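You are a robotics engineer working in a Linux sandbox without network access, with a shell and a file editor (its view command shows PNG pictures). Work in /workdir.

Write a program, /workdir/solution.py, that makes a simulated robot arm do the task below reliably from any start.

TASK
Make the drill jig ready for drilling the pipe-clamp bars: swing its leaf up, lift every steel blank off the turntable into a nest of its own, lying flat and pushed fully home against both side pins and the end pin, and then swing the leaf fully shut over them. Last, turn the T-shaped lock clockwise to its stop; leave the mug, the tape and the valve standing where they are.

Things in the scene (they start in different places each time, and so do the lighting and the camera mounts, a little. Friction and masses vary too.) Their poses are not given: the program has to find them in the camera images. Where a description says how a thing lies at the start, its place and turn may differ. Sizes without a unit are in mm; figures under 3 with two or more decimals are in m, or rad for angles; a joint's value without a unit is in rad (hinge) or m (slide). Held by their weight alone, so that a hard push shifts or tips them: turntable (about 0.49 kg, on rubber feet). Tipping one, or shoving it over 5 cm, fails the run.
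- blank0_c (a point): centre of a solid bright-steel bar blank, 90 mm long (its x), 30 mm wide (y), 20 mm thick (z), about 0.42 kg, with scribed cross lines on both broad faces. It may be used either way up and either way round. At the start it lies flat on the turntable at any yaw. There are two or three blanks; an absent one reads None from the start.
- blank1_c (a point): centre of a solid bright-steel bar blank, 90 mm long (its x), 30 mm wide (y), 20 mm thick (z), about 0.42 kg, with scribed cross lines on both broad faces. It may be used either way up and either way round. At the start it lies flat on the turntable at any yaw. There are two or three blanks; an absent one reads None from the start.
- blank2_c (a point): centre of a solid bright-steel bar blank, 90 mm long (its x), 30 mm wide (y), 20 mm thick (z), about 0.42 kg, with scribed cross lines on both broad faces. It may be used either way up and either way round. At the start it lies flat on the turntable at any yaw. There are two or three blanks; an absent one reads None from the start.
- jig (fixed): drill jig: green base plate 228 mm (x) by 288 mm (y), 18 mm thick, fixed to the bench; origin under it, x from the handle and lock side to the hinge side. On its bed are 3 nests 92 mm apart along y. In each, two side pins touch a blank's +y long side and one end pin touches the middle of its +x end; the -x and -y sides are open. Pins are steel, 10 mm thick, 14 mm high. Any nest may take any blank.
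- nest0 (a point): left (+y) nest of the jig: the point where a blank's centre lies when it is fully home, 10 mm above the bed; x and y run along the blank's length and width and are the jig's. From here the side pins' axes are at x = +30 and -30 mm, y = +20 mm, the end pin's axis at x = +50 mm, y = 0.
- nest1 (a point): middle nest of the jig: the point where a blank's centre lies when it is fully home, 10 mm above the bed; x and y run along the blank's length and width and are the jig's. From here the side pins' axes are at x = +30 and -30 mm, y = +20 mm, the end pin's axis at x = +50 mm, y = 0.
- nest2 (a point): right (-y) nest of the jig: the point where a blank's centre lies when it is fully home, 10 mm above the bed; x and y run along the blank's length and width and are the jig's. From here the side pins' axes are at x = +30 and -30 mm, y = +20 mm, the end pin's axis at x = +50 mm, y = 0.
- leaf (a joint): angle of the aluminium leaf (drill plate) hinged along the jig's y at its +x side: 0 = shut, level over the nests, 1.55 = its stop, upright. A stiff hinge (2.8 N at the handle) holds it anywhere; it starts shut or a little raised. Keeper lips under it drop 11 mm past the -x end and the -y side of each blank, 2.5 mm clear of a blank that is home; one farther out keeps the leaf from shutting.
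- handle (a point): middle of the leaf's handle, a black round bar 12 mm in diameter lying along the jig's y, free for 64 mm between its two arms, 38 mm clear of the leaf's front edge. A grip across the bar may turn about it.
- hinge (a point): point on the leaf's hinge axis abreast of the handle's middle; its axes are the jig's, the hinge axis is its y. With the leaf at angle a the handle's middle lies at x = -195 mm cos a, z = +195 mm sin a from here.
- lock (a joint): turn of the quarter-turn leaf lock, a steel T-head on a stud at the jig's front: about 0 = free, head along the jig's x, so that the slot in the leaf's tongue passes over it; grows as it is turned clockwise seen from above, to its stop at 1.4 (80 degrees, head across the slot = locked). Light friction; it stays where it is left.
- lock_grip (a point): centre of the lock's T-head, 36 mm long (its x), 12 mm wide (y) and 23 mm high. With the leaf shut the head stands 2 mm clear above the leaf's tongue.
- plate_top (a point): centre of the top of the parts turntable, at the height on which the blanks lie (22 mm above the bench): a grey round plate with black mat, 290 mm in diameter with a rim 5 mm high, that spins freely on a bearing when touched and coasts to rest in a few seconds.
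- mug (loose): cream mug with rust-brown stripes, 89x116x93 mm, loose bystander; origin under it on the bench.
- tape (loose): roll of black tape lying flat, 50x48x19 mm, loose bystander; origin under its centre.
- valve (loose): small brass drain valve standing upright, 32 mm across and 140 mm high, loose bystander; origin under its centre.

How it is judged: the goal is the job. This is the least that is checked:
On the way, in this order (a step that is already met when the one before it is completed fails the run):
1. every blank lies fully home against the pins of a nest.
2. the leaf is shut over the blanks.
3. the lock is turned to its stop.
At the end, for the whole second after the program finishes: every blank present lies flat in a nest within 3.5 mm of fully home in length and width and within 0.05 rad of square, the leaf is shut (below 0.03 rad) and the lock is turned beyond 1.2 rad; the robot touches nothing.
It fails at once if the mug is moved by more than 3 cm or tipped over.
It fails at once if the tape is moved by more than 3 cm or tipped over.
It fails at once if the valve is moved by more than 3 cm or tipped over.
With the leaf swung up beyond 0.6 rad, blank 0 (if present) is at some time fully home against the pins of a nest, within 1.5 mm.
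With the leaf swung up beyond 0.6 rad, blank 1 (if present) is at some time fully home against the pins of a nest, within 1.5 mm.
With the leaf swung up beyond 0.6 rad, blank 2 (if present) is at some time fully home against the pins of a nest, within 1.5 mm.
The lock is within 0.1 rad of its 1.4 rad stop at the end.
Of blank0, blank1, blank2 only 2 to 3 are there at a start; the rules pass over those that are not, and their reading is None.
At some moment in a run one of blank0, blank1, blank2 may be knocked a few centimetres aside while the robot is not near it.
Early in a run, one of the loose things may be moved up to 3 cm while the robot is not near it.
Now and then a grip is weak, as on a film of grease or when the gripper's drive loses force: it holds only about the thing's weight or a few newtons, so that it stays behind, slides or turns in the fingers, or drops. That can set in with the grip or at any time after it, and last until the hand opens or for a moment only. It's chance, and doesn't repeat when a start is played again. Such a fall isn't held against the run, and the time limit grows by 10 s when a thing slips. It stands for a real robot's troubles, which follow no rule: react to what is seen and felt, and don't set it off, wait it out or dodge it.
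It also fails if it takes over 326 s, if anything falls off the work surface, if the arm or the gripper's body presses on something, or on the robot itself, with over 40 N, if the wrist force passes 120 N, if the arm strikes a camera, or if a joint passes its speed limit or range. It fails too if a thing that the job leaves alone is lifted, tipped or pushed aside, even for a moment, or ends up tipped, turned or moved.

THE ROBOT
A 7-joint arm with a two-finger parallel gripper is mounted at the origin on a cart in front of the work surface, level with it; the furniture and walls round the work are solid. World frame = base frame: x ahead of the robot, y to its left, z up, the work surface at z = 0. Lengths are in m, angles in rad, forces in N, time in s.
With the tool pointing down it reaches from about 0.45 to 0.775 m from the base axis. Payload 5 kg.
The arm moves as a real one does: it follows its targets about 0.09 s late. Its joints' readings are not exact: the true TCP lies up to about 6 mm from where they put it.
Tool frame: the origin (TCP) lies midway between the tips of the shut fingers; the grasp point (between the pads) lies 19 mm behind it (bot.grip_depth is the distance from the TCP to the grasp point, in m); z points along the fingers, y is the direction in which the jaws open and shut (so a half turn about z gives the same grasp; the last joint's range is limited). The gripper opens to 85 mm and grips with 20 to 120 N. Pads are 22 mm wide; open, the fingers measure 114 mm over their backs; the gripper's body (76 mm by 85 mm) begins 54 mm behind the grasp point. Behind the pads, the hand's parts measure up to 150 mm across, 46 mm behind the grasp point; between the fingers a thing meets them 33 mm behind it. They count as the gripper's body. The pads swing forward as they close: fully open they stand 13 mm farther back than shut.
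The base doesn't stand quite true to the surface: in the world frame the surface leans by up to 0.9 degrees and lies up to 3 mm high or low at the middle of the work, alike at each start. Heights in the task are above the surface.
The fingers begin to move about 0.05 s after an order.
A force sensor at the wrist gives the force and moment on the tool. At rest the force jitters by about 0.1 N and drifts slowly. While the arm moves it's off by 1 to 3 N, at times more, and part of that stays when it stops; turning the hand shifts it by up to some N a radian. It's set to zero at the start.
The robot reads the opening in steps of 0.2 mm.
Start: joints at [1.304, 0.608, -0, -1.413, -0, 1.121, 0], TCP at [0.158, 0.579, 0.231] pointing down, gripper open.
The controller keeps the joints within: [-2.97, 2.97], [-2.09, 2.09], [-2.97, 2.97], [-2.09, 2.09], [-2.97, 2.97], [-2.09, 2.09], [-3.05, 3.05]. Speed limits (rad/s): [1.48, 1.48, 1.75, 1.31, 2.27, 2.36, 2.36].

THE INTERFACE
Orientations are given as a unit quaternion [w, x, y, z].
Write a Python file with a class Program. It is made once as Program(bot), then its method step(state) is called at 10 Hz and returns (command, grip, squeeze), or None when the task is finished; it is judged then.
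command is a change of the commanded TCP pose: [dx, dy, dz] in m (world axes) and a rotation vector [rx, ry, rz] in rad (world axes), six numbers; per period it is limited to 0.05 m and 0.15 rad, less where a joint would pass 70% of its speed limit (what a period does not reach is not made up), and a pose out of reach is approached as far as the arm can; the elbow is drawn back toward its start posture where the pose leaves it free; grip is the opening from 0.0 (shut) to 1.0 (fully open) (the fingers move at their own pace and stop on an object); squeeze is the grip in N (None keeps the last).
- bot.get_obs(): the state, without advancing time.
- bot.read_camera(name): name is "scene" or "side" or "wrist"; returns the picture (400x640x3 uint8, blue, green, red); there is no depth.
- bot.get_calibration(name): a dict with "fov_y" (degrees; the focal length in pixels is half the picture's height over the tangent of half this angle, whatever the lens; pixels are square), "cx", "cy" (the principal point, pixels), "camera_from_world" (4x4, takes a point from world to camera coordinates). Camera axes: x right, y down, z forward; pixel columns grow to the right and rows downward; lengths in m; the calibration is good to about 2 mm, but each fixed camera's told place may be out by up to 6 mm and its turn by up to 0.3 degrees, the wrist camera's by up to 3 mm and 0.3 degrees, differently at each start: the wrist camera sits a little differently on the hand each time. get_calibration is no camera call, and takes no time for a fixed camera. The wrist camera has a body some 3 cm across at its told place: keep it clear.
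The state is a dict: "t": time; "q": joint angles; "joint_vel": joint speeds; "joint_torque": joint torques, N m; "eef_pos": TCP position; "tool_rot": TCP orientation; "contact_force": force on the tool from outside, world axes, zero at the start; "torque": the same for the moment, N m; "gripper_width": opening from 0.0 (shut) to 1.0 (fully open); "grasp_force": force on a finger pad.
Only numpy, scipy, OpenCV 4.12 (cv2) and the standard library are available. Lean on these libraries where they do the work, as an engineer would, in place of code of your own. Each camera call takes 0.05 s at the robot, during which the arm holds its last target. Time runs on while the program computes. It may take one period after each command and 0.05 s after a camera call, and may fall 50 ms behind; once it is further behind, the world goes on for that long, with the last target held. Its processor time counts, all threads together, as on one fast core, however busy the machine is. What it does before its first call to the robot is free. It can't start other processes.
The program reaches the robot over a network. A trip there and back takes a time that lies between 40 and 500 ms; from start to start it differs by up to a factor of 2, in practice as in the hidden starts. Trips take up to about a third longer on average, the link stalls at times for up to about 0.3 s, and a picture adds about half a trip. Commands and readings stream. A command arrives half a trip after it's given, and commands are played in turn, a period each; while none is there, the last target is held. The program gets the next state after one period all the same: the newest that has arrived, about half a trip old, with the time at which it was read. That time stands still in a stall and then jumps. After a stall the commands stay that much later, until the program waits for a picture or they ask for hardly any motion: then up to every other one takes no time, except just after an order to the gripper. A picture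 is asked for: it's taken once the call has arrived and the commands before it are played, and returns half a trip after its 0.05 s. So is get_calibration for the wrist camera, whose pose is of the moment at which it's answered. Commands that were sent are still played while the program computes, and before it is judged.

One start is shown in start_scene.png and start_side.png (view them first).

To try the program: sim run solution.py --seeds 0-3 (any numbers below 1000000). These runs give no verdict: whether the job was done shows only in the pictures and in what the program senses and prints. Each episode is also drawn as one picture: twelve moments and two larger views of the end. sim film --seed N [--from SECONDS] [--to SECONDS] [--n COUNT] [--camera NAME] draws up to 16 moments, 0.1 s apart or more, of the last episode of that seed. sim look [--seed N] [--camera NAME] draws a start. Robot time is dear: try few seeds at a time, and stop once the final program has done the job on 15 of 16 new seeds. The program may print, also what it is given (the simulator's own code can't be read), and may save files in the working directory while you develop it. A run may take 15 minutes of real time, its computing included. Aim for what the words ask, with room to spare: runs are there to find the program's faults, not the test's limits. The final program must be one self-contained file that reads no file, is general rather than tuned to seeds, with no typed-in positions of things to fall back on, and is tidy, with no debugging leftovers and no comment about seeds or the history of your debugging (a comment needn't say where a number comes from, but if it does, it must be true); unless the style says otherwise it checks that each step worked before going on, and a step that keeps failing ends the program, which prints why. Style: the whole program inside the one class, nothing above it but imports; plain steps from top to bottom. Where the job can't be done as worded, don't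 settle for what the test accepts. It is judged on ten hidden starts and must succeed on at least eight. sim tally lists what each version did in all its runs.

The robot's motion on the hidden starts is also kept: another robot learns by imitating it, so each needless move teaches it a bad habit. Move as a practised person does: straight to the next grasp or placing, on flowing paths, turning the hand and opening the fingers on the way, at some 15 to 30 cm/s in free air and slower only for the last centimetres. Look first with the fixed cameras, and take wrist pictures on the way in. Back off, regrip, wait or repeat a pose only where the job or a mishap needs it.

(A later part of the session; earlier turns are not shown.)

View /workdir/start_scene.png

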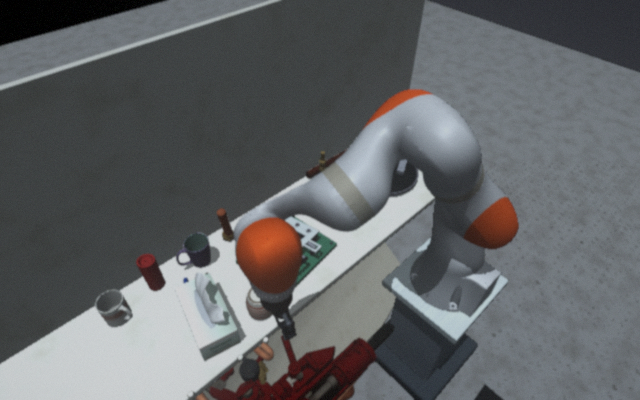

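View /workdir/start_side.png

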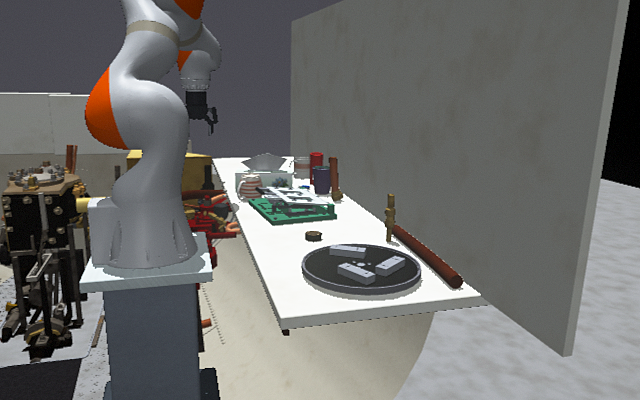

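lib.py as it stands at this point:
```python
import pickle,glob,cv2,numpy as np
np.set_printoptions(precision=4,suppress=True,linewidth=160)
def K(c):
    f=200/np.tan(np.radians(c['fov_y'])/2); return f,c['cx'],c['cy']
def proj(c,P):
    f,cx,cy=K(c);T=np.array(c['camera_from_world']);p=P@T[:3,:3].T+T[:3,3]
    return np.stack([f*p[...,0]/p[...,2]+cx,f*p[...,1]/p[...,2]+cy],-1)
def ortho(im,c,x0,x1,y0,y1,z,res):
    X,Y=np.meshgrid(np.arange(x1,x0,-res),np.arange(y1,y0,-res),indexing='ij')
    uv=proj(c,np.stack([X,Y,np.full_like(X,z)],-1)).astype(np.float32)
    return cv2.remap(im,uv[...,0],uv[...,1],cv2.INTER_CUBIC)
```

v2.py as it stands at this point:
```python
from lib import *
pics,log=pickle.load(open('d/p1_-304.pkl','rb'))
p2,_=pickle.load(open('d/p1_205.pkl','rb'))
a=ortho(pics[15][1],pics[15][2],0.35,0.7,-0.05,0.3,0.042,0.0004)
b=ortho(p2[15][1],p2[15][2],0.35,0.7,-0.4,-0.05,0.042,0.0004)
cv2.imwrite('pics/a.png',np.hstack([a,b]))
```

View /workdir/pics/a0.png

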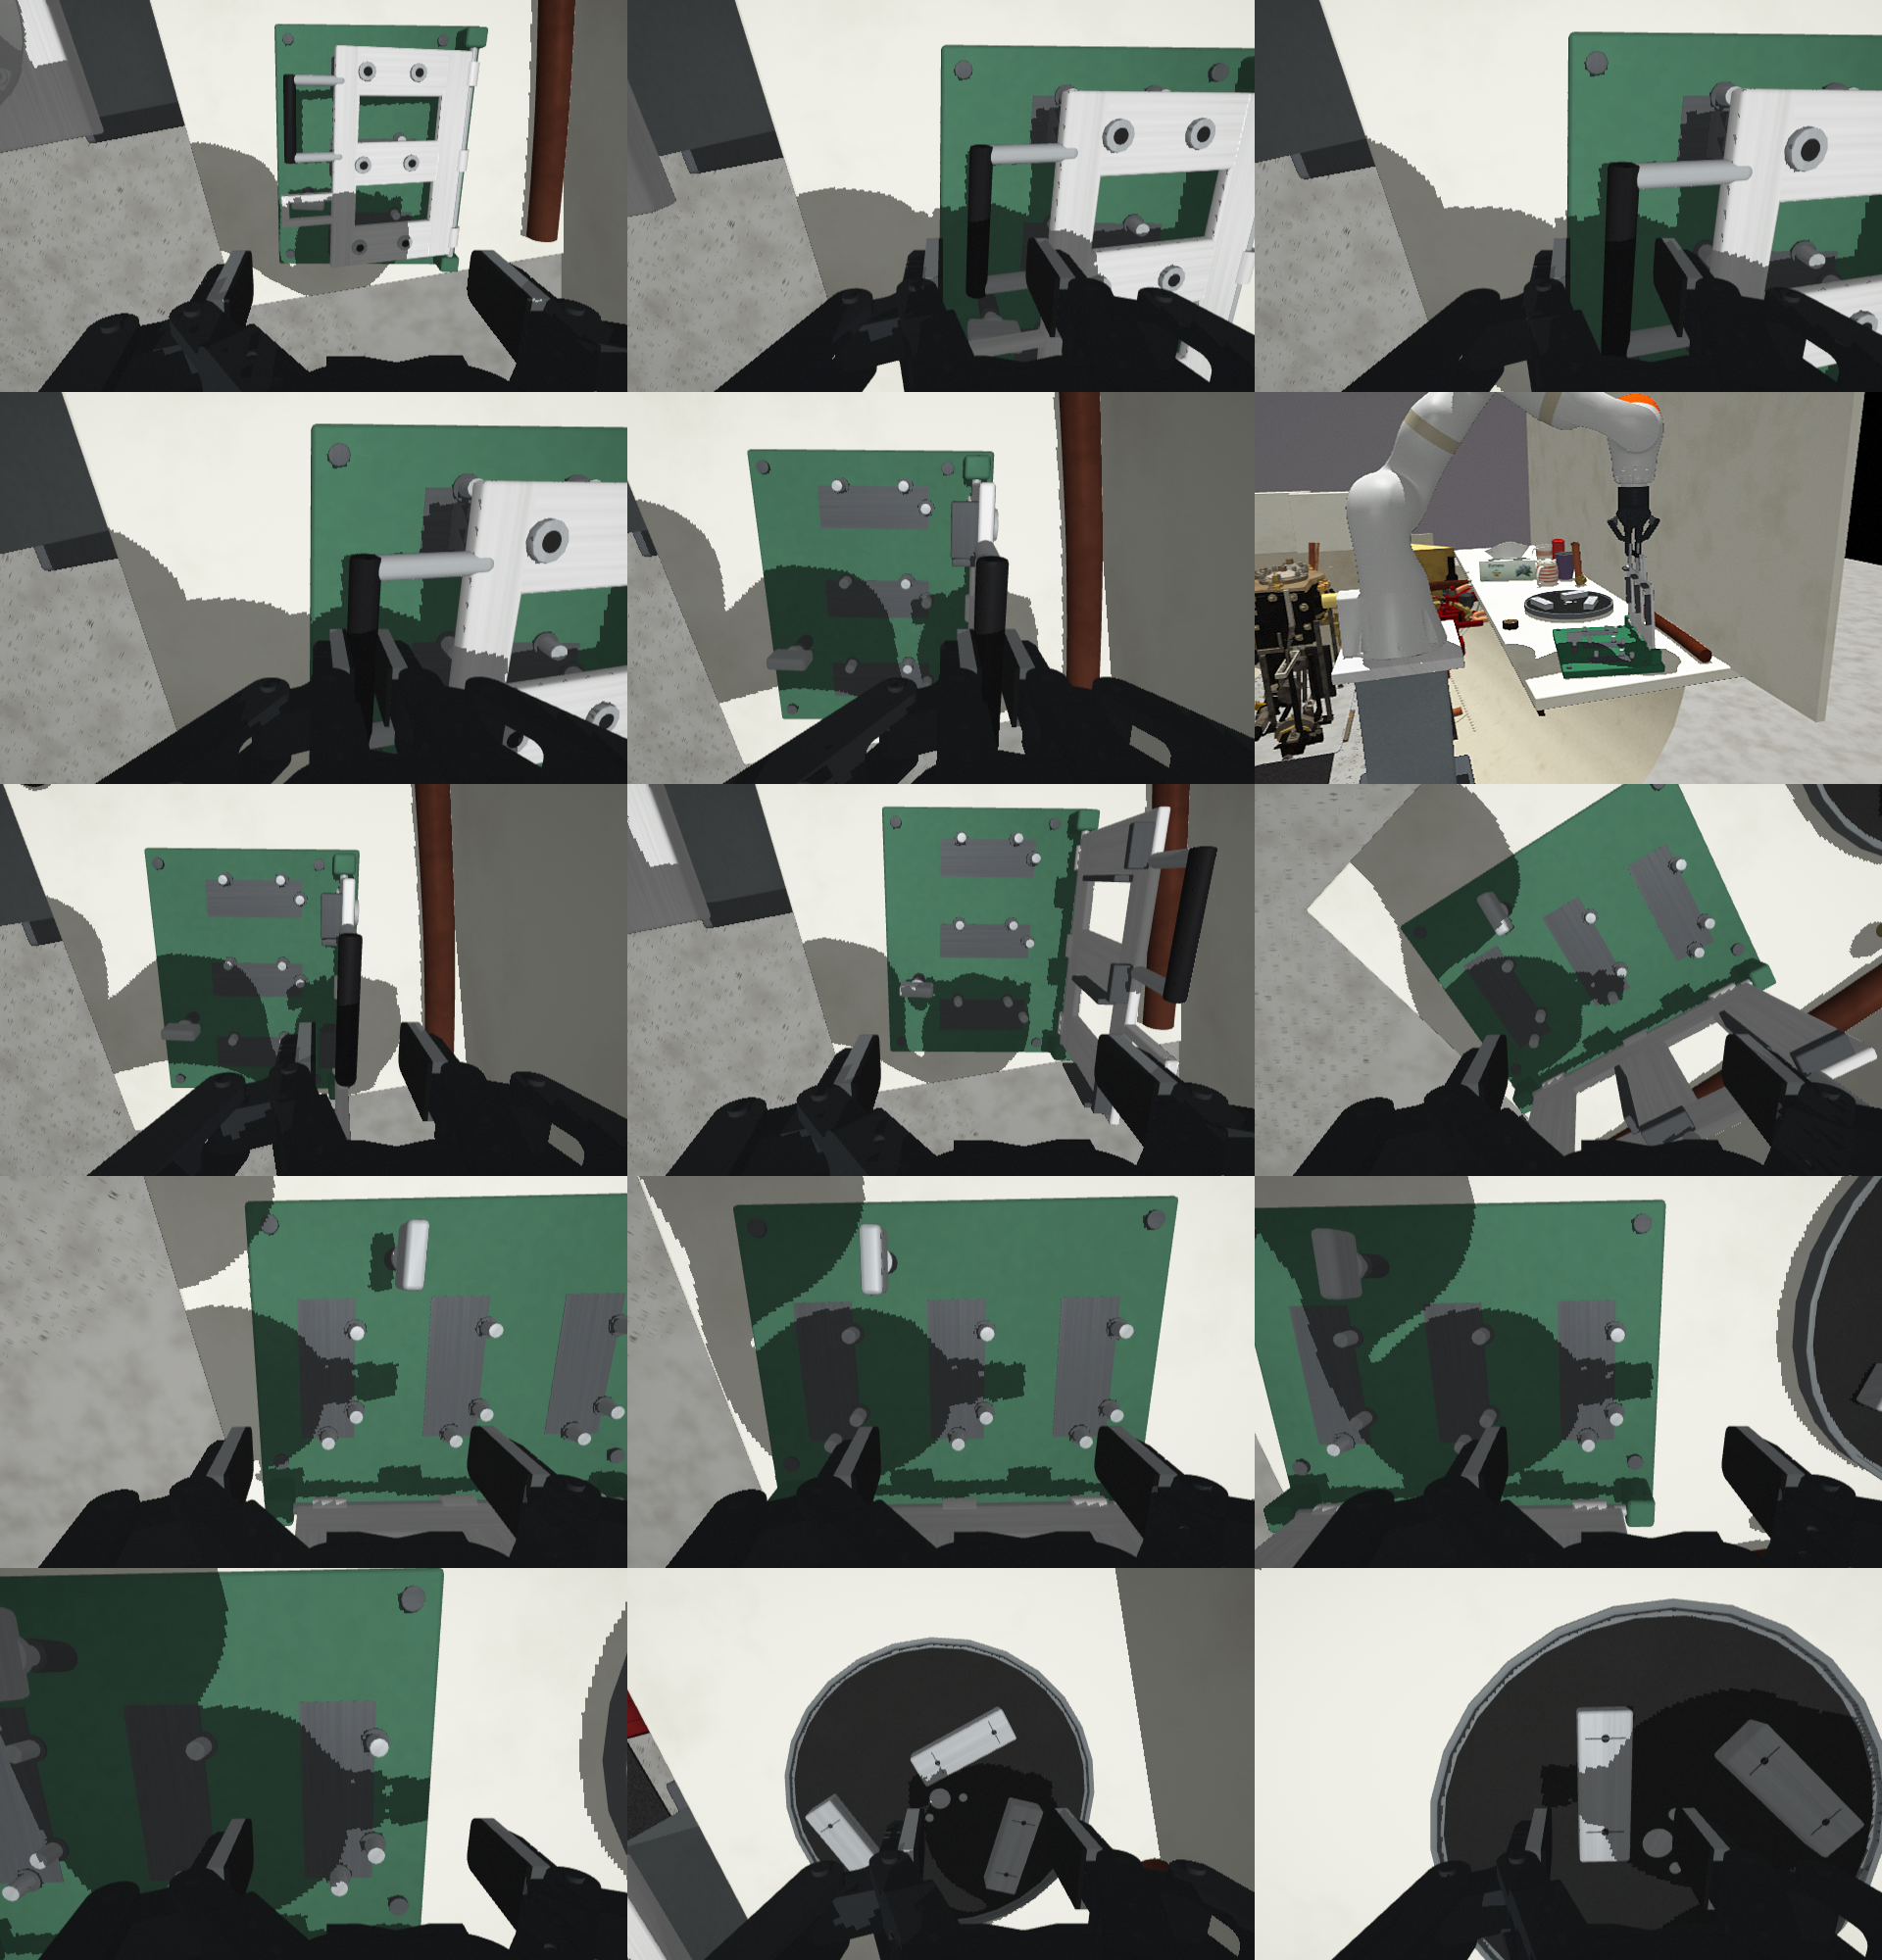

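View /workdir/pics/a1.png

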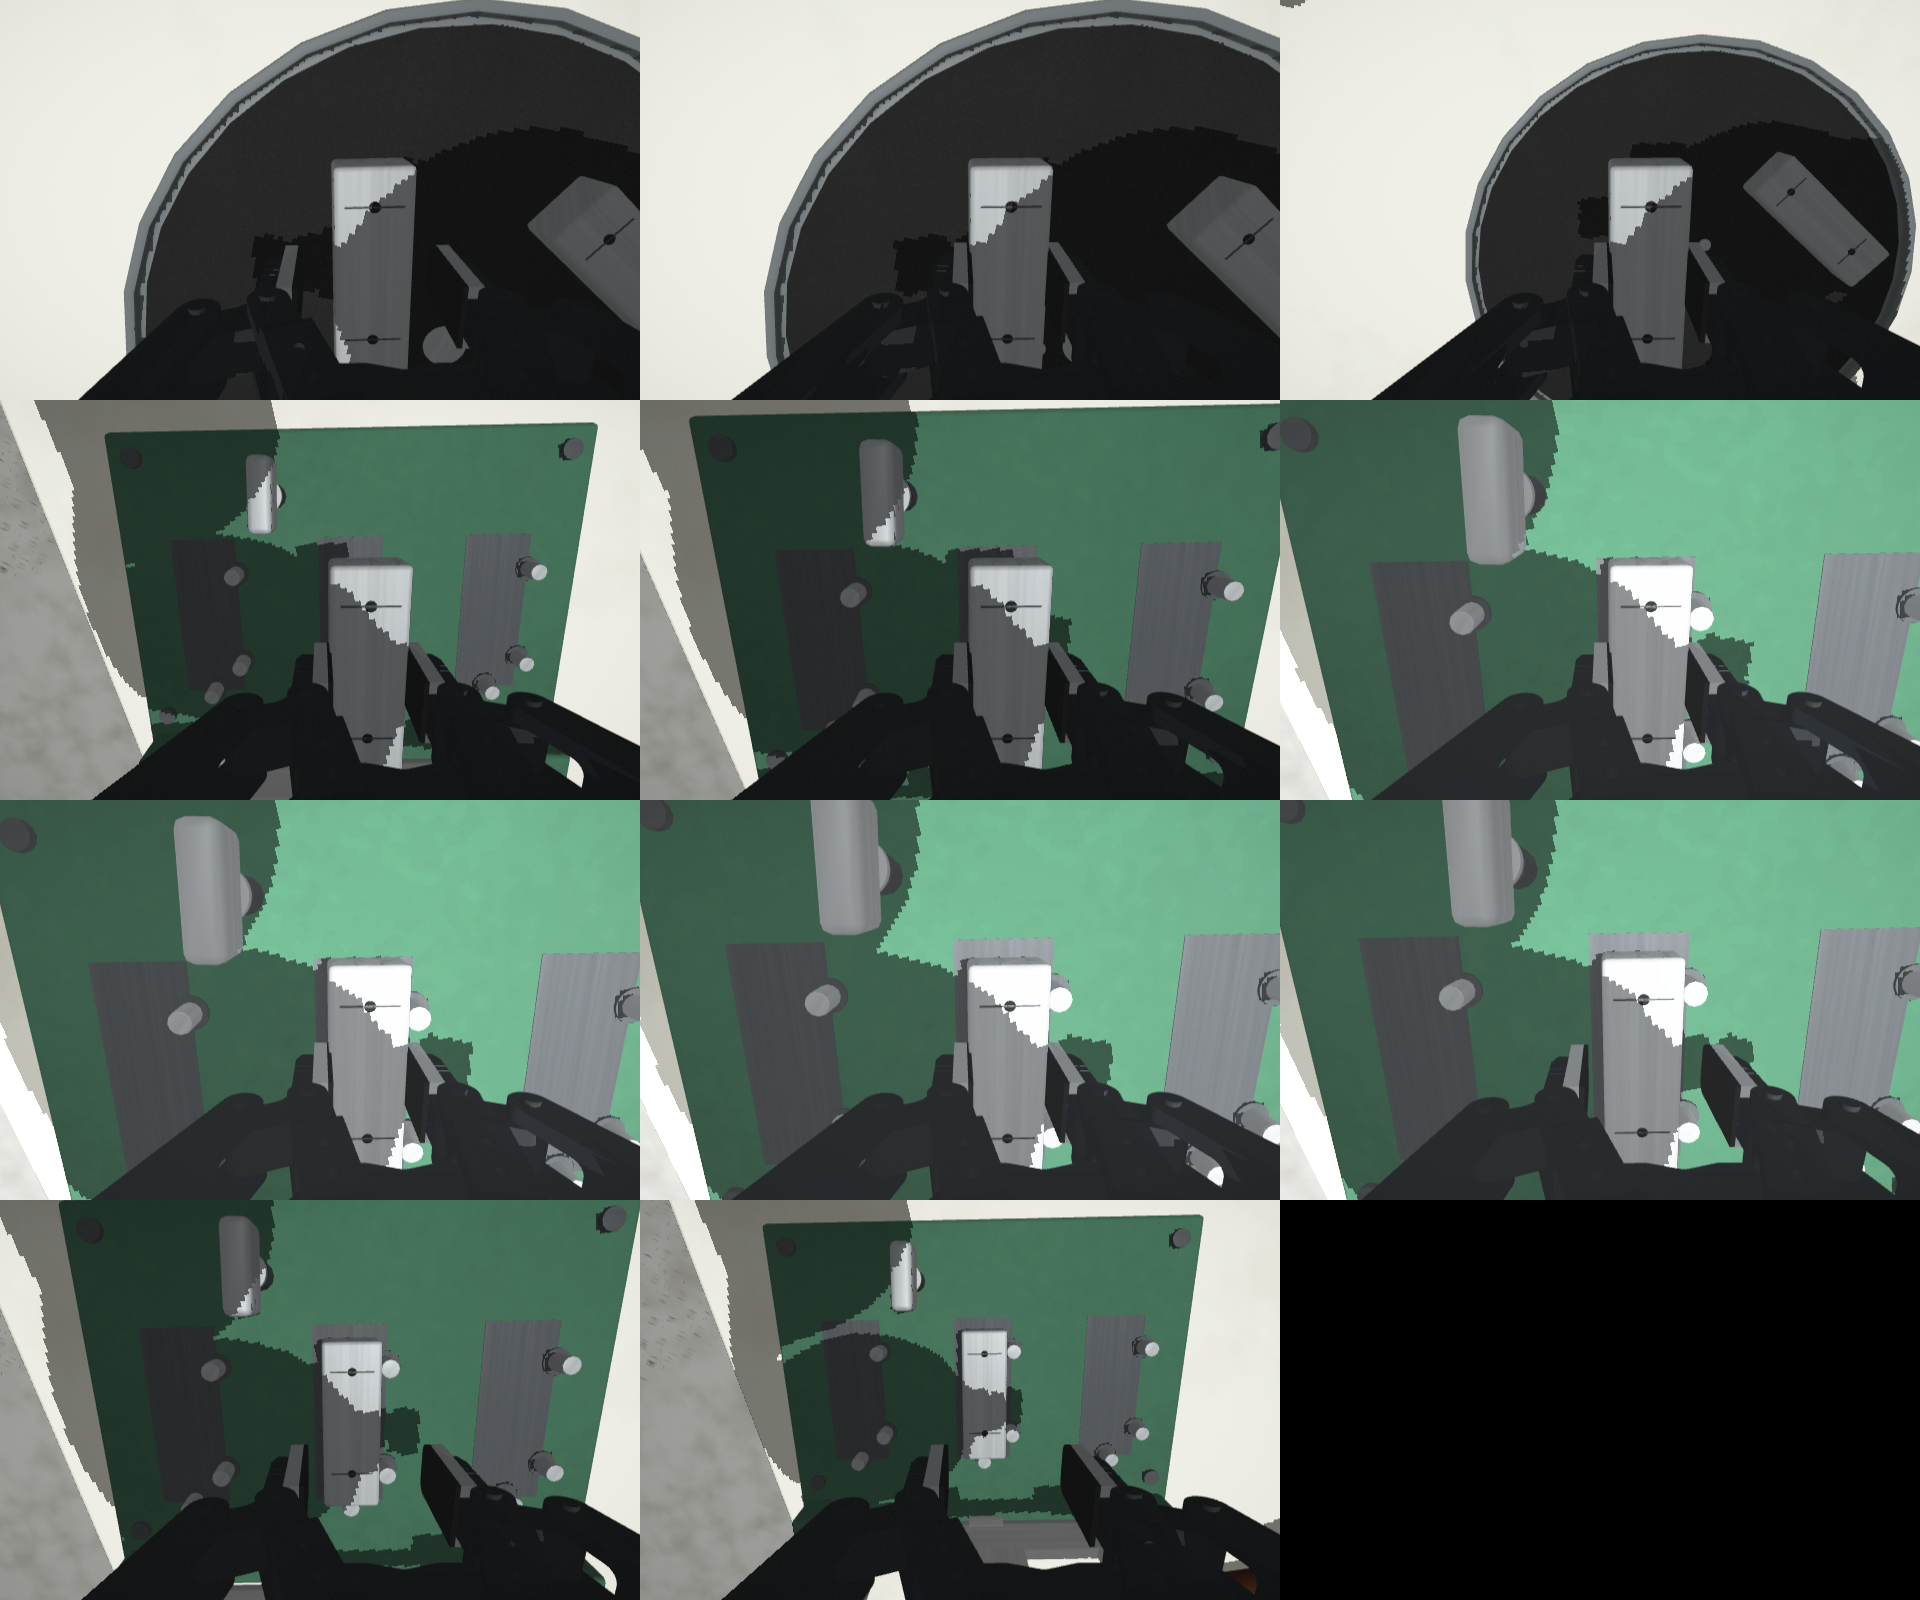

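```bash
cd /workdir; cat >> lib.py <<'E'
from scipy.spatial.transform import Rotation as R
from scipy.optimize import least_squares
def T6(x):
    T=np.eye(4);T[:3,:3]=R.from_rotvec(x[3:6]).as_matrix();T[:3,3]=x[:3];return T
def tr(T,P): return P@T[:3,:3].T+T[:3,3]
def withT(c,T):
    c=dict(c);c['camera_from_world']=np.array(c['camera_from_world'])@T;return c
def green(im):
    b,g,r=cv2.split(im.astype(np.float32)); return np.clip((g-np.maximum(r,b))/(g+4)*5,0,1)
E
cat > v2.py <<'E'
from lib import *
pics,log=pickle.load(open('d/p2.pkl','rb'))
T=T6(np.array([.4788,-.2435,.001,0,0,-.191]))
ims=[ortho(pics[i][1],withT(pics[i][2],T),-.13,.13,-.16,.16,z,0.0004) for i,z in ((10,.018),(10,.032),(25,.038),(7,.018))]
cv2.imwrite('pics/a.png',np.vstack([np.hstack(ims[:2]),np.hstack(ims[2:])]))
cv2.imwrite('pics/b.png',np.vstack([np.hstack([green(pics[i][1])*255 for i in r]) for r in ((0,1,7),(10,19,21),(24,25,14))]))
E
python3 v2.py
```

View /workdir/pics/a.png

View /workdir/pics/b.png

```text
[ WARN:0@0.433] global loadsave.cpp:1063 imwrite_ Unsupported depth image for selected encoder is fallbacked to CV_8U.
```

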